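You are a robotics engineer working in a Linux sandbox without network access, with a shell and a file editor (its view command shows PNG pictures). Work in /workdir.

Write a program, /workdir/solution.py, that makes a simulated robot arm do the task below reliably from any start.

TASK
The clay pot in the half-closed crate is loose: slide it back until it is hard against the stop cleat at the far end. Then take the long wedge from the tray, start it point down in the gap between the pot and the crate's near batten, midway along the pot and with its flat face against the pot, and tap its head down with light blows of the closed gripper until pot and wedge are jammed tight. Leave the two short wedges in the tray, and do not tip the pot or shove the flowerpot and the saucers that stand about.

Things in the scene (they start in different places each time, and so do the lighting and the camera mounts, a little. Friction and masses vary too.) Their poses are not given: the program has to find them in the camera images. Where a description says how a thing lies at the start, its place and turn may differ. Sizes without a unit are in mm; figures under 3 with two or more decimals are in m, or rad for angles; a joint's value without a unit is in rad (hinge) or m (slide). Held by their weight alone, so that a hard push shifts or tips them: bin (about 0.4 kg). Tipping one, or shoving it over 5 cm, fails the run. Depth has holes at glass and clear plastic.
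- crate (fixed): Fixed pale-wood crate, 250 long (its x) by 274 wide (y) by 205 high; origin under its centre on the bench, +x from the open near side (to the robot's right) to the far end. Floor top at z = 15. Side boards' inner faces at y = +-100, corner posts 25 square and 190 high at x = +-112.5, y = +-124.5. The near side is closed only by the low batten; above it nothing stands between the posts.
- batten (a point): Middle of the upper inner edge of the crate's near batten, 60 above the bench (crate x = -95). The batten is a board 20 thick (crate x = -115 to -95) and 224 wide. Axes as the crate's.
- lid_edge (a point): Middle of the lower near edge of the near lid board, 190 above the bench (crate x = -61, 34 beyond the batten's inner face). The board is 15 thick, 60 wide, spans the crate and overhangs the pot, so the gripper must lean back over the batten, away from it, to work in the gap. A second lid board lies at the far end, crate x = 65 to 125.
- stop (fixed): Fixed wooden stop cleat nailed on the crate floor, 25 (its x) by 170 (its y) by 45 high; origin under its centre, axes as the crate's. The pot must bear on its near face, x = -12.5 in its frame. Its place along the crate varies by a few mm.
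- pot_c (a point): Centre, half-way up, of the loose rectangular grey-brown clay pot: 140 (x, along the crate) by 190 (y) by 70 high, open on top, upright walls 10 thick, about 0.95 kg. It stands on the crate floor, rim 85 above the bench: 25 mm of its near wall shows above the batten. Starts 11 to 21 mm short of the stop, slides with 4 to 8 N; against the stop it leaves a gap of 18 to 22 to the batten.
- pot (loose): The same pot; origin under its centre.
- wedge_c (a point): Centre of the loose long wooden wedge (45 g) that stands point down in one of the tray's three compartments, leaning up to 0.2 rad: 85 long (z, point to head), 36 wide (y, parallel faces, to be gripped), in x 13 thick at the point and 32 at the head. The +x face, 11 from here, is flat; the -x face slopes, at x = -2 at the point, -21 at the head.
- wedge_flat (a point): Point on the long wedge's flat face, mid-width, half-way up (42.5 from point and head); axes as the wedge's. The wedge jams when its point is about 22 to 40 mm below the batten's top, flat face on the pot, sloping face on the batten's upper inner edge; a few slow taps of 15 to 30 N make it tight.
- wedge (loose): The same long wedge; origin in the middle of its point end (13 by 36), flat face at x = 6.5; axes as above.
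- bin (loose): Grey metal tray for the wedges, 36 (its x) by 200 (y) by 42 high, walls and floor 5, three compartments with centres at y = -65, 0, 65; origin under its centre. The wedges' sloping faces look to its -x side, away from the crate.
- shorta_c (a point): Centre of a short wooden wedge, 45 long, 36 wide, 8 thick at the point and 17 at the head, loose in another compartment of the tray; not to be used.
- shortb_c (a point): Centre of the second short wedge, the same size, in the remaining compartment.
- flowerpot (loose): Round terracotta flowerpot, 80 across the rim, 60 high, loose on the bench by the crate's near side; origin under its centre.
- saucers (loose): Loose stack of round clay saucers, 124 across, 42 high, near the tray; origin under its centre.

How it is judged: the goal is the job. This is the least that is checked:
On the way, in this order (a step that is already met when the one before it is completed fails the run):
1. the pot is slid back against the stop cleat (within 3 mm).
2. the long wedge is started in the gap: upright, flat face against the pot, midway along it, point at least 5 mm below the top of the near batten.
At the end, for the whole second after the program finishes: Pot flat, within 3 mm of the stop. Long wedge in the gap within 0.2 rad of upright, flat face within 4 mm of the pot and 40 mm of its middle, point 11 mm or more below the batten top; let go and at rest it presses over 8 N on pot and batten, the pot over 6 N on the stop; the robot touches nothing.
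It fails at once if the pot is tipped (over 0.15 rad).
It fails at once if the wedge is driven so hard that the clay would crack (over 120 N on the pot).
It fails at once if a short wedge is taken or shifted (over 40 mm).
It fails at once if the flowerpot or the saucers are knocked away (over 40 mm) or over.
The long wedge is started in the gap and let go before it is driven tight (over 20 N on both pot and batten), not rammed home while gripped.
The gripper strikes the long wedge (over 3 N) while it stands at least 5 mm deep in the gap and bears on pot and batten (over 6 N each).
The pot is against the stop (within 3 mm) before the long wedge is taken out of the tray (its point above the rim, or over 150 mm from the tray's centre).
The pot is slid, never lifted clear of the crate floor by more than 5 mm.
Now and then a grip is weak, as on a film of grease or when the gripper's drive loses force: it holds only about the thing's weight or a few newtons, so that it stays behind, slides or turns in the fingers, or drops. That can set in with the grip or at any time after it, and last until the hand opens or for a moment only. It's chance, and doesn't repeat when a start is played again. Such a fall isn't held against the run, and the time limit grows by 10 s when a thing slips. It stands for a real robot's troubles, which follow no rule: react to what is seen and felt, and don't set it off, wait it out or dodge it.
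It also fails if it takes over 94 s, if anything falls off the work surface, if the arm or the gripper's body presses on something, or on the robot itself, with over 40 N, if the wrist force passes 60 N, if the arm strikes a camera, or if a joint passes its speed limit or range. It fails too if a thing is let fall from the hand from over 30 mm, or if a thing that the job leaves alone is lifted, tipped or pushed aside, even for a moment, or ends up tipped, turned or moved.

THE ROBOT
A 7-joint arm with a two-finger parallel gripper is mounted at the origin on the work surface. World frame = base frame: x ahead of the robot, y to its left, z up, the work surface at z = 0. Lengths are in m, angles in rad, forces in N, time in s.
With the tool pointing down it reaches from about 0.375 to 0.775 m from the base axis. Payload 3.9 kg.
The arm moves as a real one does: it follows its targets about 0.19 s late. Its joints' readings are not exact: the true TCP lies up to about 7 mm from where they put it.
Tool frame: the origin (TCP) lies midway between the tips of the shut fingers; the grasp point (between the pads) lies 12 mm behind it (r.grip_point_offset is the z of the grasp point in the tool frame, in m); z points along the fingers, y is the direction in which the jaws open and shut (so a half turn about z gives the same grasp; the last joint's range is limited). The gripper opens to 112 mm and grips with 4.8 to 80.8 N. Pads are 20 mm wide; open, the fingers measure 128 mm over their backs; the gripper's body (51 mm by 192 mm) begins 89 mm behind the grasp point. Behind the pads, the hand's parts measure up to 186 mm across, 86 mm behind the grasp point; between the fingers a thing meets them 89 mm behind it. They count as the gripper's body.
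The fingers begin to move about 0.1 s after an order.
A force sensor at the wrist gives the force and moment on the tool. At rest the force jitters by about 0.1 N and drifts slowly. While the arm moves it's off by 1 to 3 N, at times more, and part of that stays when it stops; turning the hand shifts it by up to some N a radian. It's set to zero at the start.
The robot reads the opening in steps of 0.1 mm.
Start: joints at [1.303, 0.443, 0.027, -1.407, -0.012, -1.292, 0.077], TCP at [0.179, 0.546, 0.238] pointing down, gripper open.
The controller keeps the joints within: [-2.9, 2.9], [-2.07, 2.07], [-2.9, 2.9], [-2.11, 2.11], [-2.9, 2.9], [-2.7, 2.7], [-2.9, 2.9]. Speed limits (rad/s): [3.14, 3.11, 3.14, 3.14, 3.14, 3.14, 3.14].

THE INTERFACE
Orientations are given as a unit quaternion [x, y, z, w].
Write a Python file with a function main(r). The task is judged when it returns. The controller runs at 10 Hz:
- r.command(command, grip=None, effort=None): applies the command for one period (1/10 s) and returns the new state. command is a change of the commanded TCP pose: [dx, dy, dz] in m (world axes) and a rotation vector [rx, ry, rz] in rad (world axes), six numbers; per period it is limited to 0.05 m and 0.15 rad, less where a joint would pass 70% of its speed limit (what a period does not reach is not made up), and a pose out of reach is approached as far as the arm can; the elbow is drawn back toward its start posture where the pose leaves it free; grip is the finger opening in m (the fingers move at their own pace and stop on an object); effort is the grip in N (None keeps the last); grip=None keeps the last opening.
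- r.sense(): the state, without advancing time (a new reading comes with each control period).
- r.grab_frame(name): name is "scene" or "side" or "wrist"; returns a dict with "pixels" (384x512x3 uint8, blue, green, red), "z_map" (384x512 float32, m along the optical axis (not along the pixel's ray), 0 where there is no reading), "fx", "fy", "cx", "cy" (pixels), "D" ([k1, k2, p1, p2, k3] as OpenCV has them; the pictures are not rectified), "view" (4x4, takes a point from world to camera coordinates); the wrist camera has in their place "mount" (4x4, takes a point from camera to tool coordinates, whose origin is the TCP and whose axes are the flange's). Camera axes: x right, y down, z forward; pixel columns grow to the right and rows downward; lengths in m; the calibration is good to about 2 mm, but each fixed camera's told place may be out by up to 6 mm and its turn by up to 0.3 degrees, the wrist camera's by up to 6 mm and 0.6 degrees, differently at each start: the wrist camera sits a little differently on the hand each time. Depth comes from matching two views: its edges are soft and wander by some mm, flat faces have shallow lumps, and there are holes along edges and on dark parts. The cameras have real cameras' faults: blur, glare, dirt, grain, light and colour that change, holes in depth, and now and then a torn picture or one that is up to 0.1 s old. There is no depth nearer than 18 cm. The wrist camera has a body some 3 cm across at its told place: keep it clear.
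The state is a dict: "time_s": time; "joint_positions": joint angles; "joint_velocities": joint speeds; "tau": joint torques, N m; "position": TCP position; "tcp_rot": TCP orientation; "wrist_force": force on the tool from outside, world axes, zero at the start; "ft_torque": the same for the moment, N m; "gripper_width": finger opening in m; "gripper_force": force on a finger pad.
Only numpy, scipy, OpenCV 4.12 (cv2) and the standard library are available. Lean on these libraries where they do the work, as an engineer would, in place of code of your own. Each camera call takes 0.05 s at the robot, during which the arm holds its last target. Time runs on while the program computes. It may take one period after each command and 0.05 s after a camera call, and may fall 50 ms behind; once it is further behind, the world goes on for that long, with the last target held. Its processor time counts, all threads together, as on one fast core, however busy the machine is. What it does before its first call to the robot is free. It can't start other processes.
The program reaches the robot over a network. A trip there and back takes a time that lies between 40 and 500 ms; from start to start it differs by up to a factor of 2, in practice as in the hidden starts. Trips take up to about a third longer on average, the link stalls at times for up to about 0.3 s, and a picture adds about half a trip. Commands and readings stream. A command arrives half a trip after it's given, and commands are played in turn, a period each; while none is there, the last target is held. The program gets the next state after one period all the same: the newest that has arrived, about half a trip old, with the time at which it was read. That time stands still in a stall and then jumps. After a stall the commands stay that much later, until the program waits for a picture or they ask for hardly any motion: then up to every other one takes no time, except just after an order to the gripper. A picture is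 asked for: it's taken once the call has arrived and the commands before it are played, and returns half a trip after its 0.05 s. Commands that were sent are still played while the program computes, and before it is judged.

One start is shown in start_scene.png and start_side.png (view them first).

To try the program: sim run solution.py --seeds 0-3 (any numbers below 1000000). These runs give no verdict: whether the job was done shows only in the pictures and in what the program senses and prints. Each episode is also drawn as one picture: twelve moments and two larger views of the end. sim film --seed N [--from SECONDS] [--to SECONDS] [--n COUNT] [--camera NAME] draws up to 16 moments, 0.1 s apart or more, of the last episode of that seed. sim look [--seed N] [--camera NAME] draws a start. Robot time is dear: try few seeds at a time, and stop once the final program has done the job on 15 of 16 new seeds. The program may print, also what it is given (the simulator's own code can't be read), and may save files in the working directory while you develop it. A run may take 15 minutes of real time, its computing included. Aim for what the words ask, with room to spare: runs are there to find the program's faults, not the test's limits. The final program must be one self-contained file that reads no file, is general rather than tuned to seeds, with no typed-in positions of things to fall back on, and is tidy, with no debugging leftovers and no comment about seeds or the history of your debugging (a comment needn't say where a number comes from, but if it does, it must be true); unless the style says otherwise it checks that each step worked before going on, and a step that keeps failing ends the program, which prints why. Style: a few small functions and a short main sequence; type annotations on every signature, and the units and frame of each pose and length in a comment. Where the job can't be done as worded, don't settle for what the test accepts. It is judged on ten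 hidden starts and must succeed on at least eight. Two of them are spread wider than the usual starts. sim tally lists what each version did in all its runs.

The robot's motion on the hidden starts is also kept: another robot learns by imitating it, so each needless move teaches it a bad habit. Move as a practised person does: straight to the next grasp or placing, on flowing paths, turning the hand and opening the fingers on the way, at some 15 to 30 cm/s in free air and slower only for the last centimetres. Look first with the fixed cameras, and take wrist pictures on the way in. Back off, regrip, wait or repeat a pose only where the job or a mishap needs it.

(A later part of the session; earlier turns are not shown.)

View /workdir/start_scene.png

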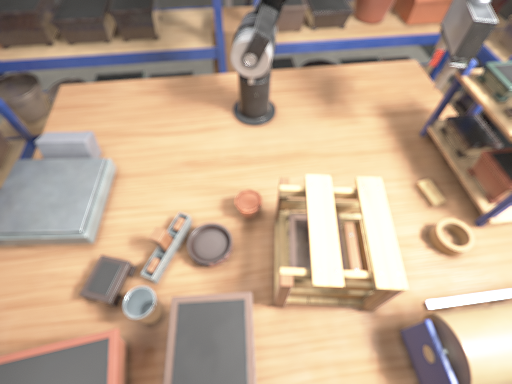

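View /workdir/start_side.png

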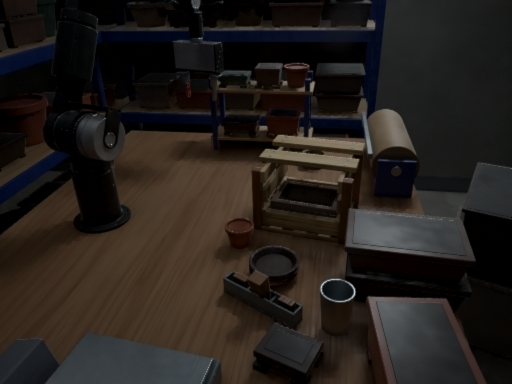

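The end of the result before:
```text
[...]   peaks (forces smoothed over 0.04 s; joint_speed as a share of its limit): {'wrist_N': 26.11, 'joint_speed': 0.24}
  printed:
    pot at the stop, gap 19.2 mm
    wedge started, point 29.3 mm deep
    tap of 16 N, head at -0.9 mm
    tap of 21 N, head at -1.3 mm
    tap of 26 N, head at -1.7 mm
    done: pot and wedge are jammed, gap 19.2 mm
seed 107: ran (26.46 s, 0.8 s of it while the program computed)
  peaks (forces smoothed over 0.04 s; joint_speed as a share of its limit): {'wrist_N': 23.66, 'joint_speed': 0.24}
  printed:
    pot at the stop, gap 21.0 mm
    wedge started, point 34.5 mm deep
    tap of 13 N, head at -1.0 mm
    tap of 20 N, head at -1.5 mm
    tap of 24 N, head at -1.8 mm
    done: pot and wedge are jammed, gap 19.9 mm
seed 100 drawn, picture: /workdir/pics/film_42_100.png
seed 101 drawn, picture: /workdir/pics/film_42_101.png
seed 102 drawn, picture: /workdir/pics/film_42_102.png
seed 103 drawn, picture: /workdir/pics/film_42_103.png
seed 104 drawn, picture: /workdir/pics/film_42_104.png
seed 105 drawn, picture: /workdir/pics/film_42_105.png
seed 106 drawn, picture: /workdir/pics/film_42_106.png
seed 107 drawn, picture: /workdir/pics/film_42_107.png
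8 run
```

```bash
cd /workdir; sim run solution.py --seeds 108-115 | grep -v -e drawn -e printed; python3 - <<'E'
import cv2,glob,numpy as np
fs=[sorted(glob.glob(f'pics/film_*_{s}.png'))[-1] for s in range(100,116)]
im=[cv2.resize(cv2.imread(f)[675:],None,fx=.55,fy=.55,interpolation=cv2.INTER_AREA) for f in fs]
im+= [im[0]*0]*2
cv2.imwrite('pics/a.png',np.vstack([np.hstack(im[i:i+3]) for i in range(0,18,3)]))
E
```

View /workdir/pics/a.png

```text
seed 108: ran (23.41 s, 0.79 s of it while the program computed)
  peaks (forces smoothed over 0.04 s; joint_speed as a share of its limit): {'wrist_N': 28.33, 'joint_speed': 0.25}
    pot at the stop, gap 18.5 mm
    wedge started, point 27.9 mm deep
    tap of 24 N, head at -0.2 mm
    tap of 20 N, head at -0.1 mm
    tap of 28 N, head at -0.3 mm
    done: pot and wedge are jammed, gap 19.0 mm
seed 109: ran (26.82 s, 0.78 s of it while the program computed)
  peaks (forces smoothed over 0.04 s; joint_speed as a share of its limit): {'wrist_N': 25.8, 'joint_speed': 0.32}
    pot at the stop, gap 20.7 mm
    wedge started, point 33.7 mm deep
    tap of 13 N, head at -0.7 mm
    tap of 19 N, head at -1.1 mm
    tap of 25 N, head at -1.5 mm
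    tap of 26 N, head at -1.6 mm
    done: pot and wedge are jammed, gap 20.4 mm
seed 110: ran (28.12 s, 0.9 s of it while the program computed)
  peaks (forces smoothed over 0.04 s; joint_speed as a share of its limit): {'wrist_N': 26.76, 'joint_speed': 0.29}
    pot at the stop, gap 20.1 mm
    wedge started, point 27.4 mm deep
    tap of 11 N, head at -1.6 mm
    tap of 19 N, head at -2.3 mm
    tap of 26 N, head at -2.9 mm
    tap of 26 N, head at -2.9 mm
    done: pot and wedge are jammed, gap 18.7 mm
seed 111: ran (25.97 s, 0.77 s of it while the program computed)
  peaks (forces smoothed over 0.04 s; joint_speed as a share of its limit): {'wrist_N': 24.65, 'joint_speed': 0.23}
    pot at the stop, gap 22.0 mm
    wedge started, point 37.3 mm deep
    tap of 18 N, head at -1.0 mm
    tap of 20 N, head at -1.3 mm
    tap of 25 N, head at -1.6 mm
    done: pot and wedge are jammed, gap 20.7 mm
seed 112: ran (26.32 s, 0.76 s of it while the program computed)
  peaks (forces smoothed over 0.04 s; joint_speed as a share of its limit): {'wrist_N': 29.85, 'joint_speed': 0.19}
    pot at the stop, gap 19.9 mm
    wedge started, point 32.2 mm deep
    tap of 17 N, head at -1.0 mm
    tap of 20 N, head at -1.2 mm
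    tap of 26 N, head at -1.6 mm
    tap of 28 N, head at -1.7 mm
    done: pot and wedge are jammed, gap 19.6 mm
seed 113: ran (25.43 s, 0.88 s of it while the program computed)
  peaks (forces smoothed over 0.04 s; joint_speed as a share of its limit): {'wrist_N': 27.43, 'joint_speed': 0.23}
    pot at the stop, gap 19.3 mm
    wedge started, point 31.3 mm deep
    tap of 19 N, head at -0.6 mm
    tap of 18 N, head at -0.7 mm
    tap of 24 N, head at -1.1 mm
    tap of 28 N, head at -1.3 mm
    done: pot and wedge are jammed, gap 19.6 mm
seed 114: ran (26.96 s, 0.88 s of it while the program computed)
  peaks (forces smoothed over 0.04 s; joint_speed as a share of its limit): {'wrist_N': 27.61, 'joint_speed': 0.25}
    pot at the stop, gap 19.8 mm
    wedge started, point 41.0 mm deep
    tap of 27 N, head at 0.3 mm
    tap of 20 N, head at 0.5 mm
    tap of 26 N, head at 0.3 mm
    done: pot and wedge are jammed, gap 21.8 mm
seed 115: ran (28.03 s, 0.72 s of it while the program computed)
  peaks (forces smoothed over 0.04 s; joint_speed as a share of its limit): {'wrist_N': 26.01, 'joint_speed': 0.3}
    pot at the stop, gap 18.9 mm
    wedge started, point 26.0 mm deep
    tap of 17 N, head at -0.7 mm
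    tap of 18 N, head at -0.8 mm
    tap of 25 N, head at -1.3 mm
    tap of 28 N, head at -1.4 mm
    done: pot and wedge are jammed, gap 18.5 mm
8 run
```

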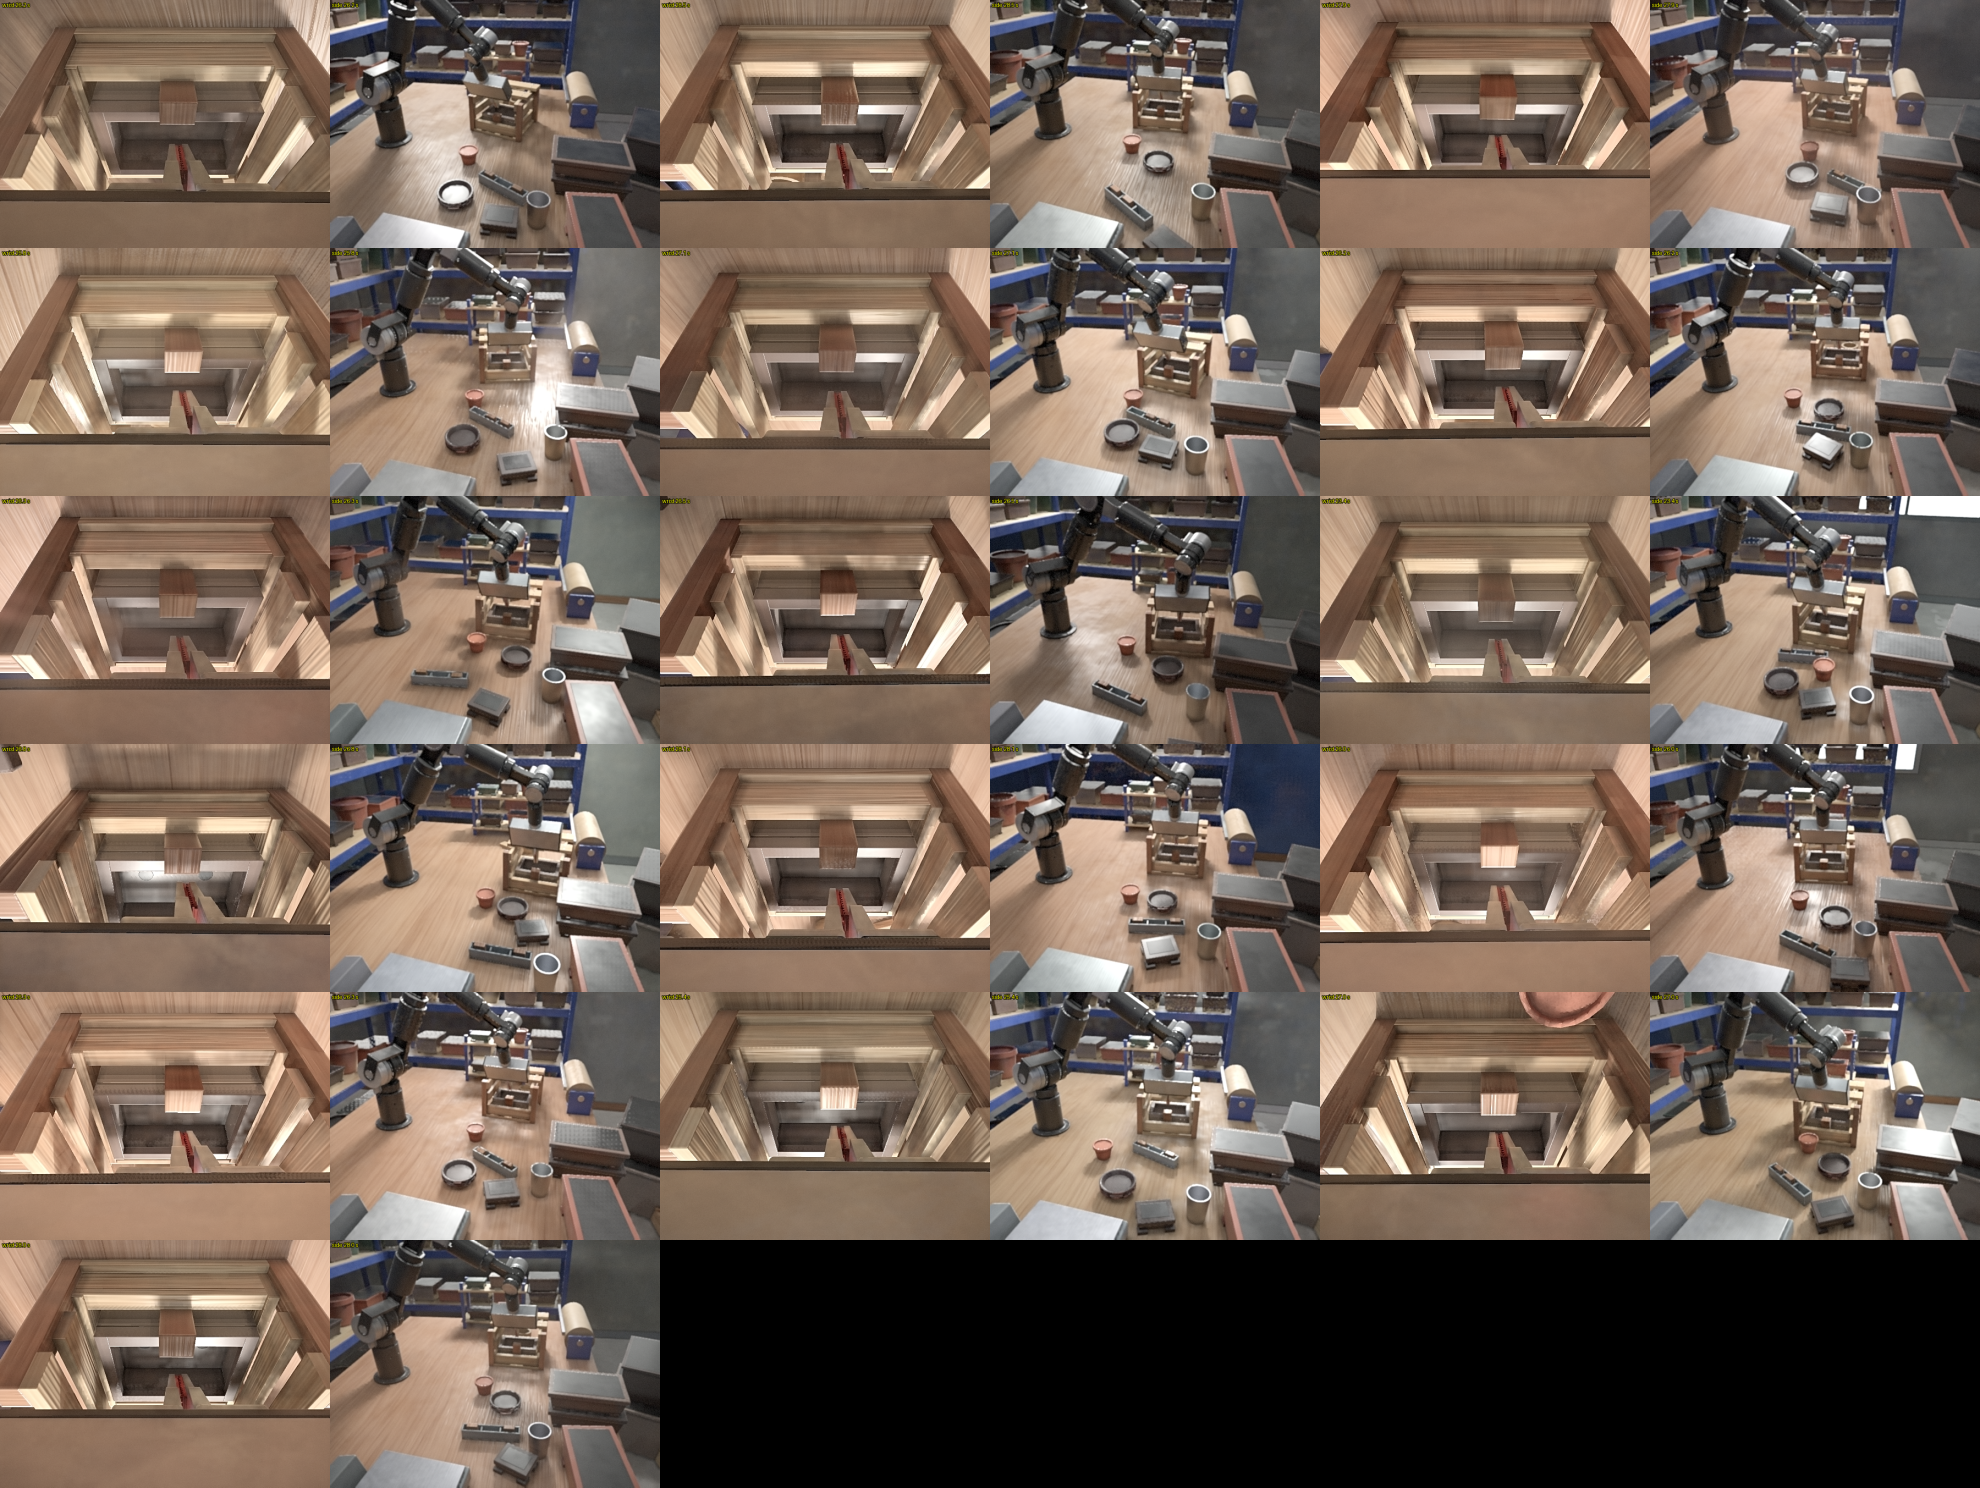

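```bash
cd /workdir; sim tally | tail -30; mkdir -p dev && mv t[0-9]*.py core.py dbg.py dev.py ex1_body.py grab.py inj.py kin.py rec.py replay.py viz.py wr.py o.txt data dev/; rm -rf __pycache__; ls; grep -n "open(\|pickle" solution.py
```

```text
versions 1-2: 6 runs
version 3, dev.py: 2 runs, on seeds 1-2; peak wrist force 24 N, highest fall 4 mm, largest shift of a thing to be left alone 6 mm
version 4, dev.py: 3 runs, on seeds 3-5; peak wrist force 31 N, highest fall 2 mm, largest shift of a thing to be left alone 7 mm
version 5, dev.py: 8 runs, on seeds 6-13; peak wrist force 29 N, highest fall 2 mm, largest shift of a thing to be left alone 2 mm
version 6, dev.py: 1 runs, on seeds 8; peak wrist force 13 N, highest fall 0 mm, largest shift of a thing to be left alone 0 mm
version 7, dev.py: 3 runs, on seeds 2,8,14; peak wrist force 25 N, highest fall 2 mm, largest shift of a thing to be left alone 0 mm
version 8, dev.py: 1 runs, on seeds 8; peak wrist force 12 N, highest fall 91 mm, largest shift of a thing to be left alone 0 mm
version 9, dev.py: 3 runs, on seeds 15-17; peak wrist force 28 N, highest fall 82 mm, largest shift of a thing to be left alone 4 mm
version 10, dev.py: 2 runs, on seeds 16-17; peak wrist force 13 N, highest fall 83 mm, largest shift of a thing to be left alone 0 mm
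version 11, dev.py: 2 runs, on seeds 16-17; peak wrist force 13 N, highest fall 85 mm, largest shift of a thing to be left alone 0 mm
version 12, dev.py: 1 runs, on seeds 16; peak wrist force 31 N, highest fall 64 mm, largest shift of a thing to be left alone 20 mm
version 13, dev.py: 2 runs, on seeds 18-19; peak wrist force 24 N, highest fall 97 mm, largest shift of a thing to be left alone 10 mm
version 14, solution.py as it stands: 16 runs, on seeds 100-115; peak wrist force 30 N, highest fall 4 mm, largest shift of a thing to be left alone 11 mm
dev
pics
solution.py
start_scene.png
start_side.png
```

```bash
cd /workdir; sim tally solution.py; python3 - <<'E'
import cv2,glob,numpy as np
ims=[]
for s in range(100,116):
    im=cv2.imread(sorted(glob.glob(f'pics/film_*_{s}.png'))[-1]); a=im[:225,:300]; b=im[450:675,900:1200]
    d=np.clip(cv2.absdiff(a,b).astype(int)*3,0,255).astype(np.uint8)
    t=np.hstack([x[85:200,20:190] for x in(a,d)]); t=cv2.resize(t,None,fx=1.9,fy=1.9); cv2.putText(t,str(s),(5,20),0,.7,(255,255,255),2); ims.append(t)
ims+=[ims[0]*0]*2
cv2.imwrite('pics/a.png',np.vstack([np.hstack(ims[i:i+3]) for i in range(0,18,3)]))
E
```

View /workdir/pics/a.png

```text
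versions 1-2: 6 runs
version 3, dev.py: 2 runs, on seeds 1-2; peak wrist force 24 N, highest fall 4 mm, largest shift of a thing to be left alone 6 mm
version 4, dev.py: 3 runs, on seeds 3-5; peak wrist force 31 N, highest fall 2 mm, largest shift of a thing to be left alone 7 mm
version 5, dev.py: 8 runs, on seeds 6-13; peak wrist force 29 N, highest fall 2 mm, largest shift of a thing to be left alone 2 mm
version 6, dev.py: 1 runs, on seeds 8; peak wrist force 13 N, highest fall 0 mm, largest shift of a thing to be left alone 0 mm
version 7, dev.py: 3 runs, on seeds 2,8,14; peak wrist force 25 N, highest fall 2 mm, largest shift of a thing to be left alone 0 mm
version 8, dev.py: 1 runs, on seeds 8; peak wrist force 12 N, highest fall 91 mm, largest shift of a thing to be left alone 0 mm
version 9, dev.py: 3 runs, on seeds 15-17; peak wrist force 28 N, highest fall 82 mm, largest shift of a thing to be left alone 4 mm
version 10, dev.py: 2 runs, on seeds 16-17; peak wrist force 13 N, highest fall 83 mm, largest shift of a thing to be left alone 0 mm
version 11, dev.py: 2 runs, on seeds 16-17; peak wrist force 13 N, highest fall 85 mm, largest shift of a thing to be left alone 0 mm
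version 12, dev.py: 1 runs, on seeds 16; peak wrist force 31 N, highest fall 64 mm, largest shift of a thing to be left alone 20 mm
version 13, dev.py: 2 runs, on seeds 18-19; peak wrist force 24 N, highest fall 97 mm, largest shift of a thing to be left alone 10 mm
version 14, solution.py as it stands: 16 runs, on seeds 100-115; peak wrist force 30 N, highest fall 4 mm, largest shift of a thing to be left alone 11 mm
```

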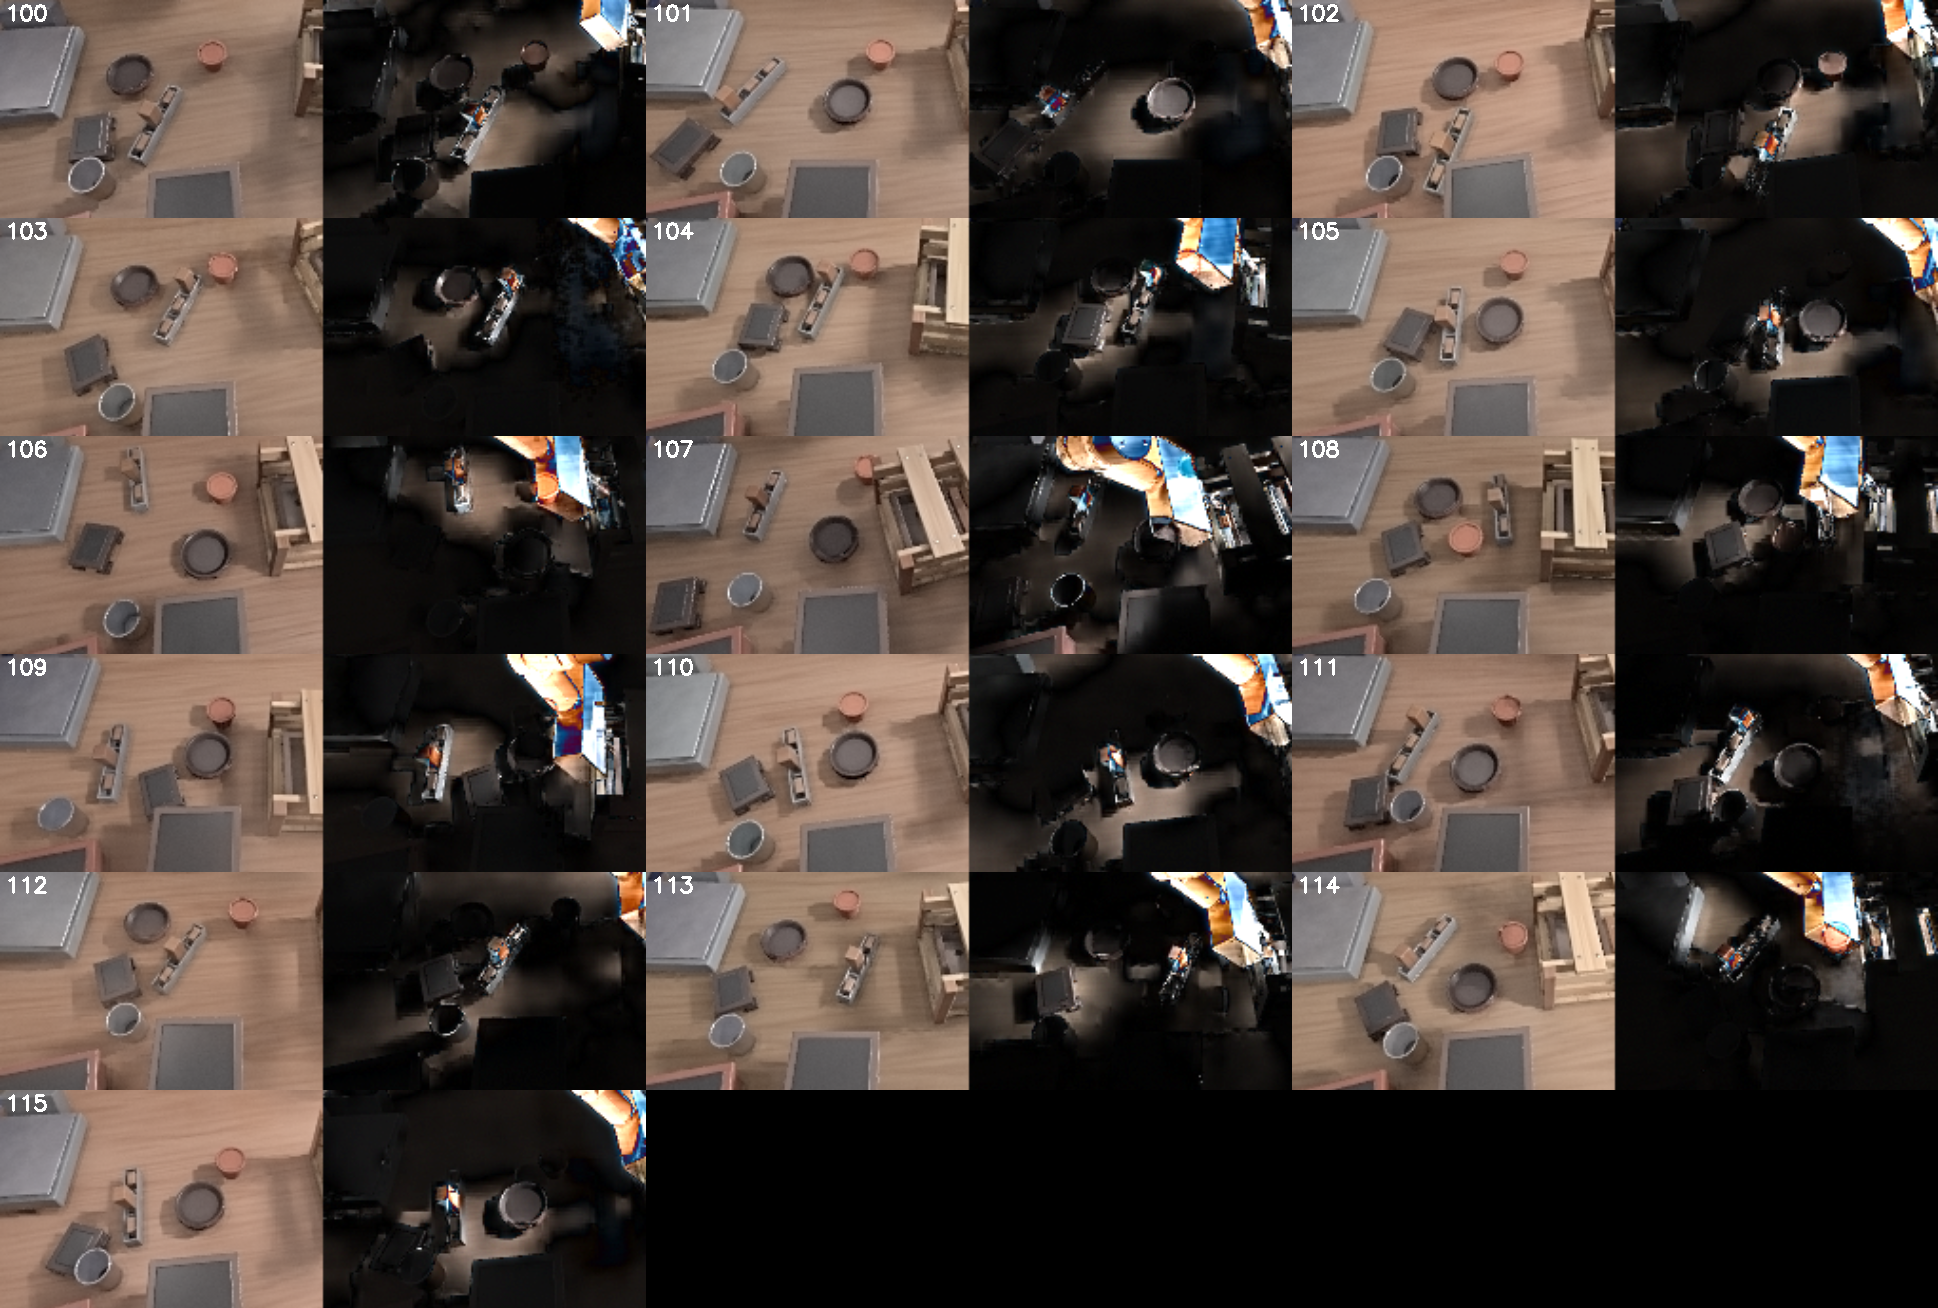

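```bash
cd /workdir; for s in $(seq 100 115); do sim film --seed $s --from 0 --to 22 --n 2 --camera side; done | tail -2; python3 - <<'E'
import cv2,glob,numpy as np,os
ims=[]
for s in range(100,116):
    im=cv2.imread(max(glob.glob(f'pics/part_*_{s}.png'),key=os.path.getmtime)); w=im.shape[1]//2
    a,b=[cv2.cvtColor(x[250:420,170:440],cv2.COLOR_BGR2GRAY).astype(np.float32) for x in(im[:,:w],im[:,w:])]
    n=lambda x: np.clip(128+160*np.log((x+5)/(cv2.GaussianBlur(x,(0,0),4)+5)),0,255).astype(np.uint8)
    t=cv2.resize(np.dstack([n(a),n(a),n(b)]),None,fx=1.8,fy=1.8); cv2.putText(t,str(s),(5,20),0,.7,(255,255,255),2); ims.append(t)
print(im.shape)
cv2.imwrite('pics/a.png',np.vstack([np.hstack(ims[i:i+4]) for i in range(0,16,4)]))
E
```

View /workdir/pics/a.png

```text
picture: /workdir/pics/part_15_114.png
picture: /workdir/pics/part_16_115.png
(450, 1200, 3)
```

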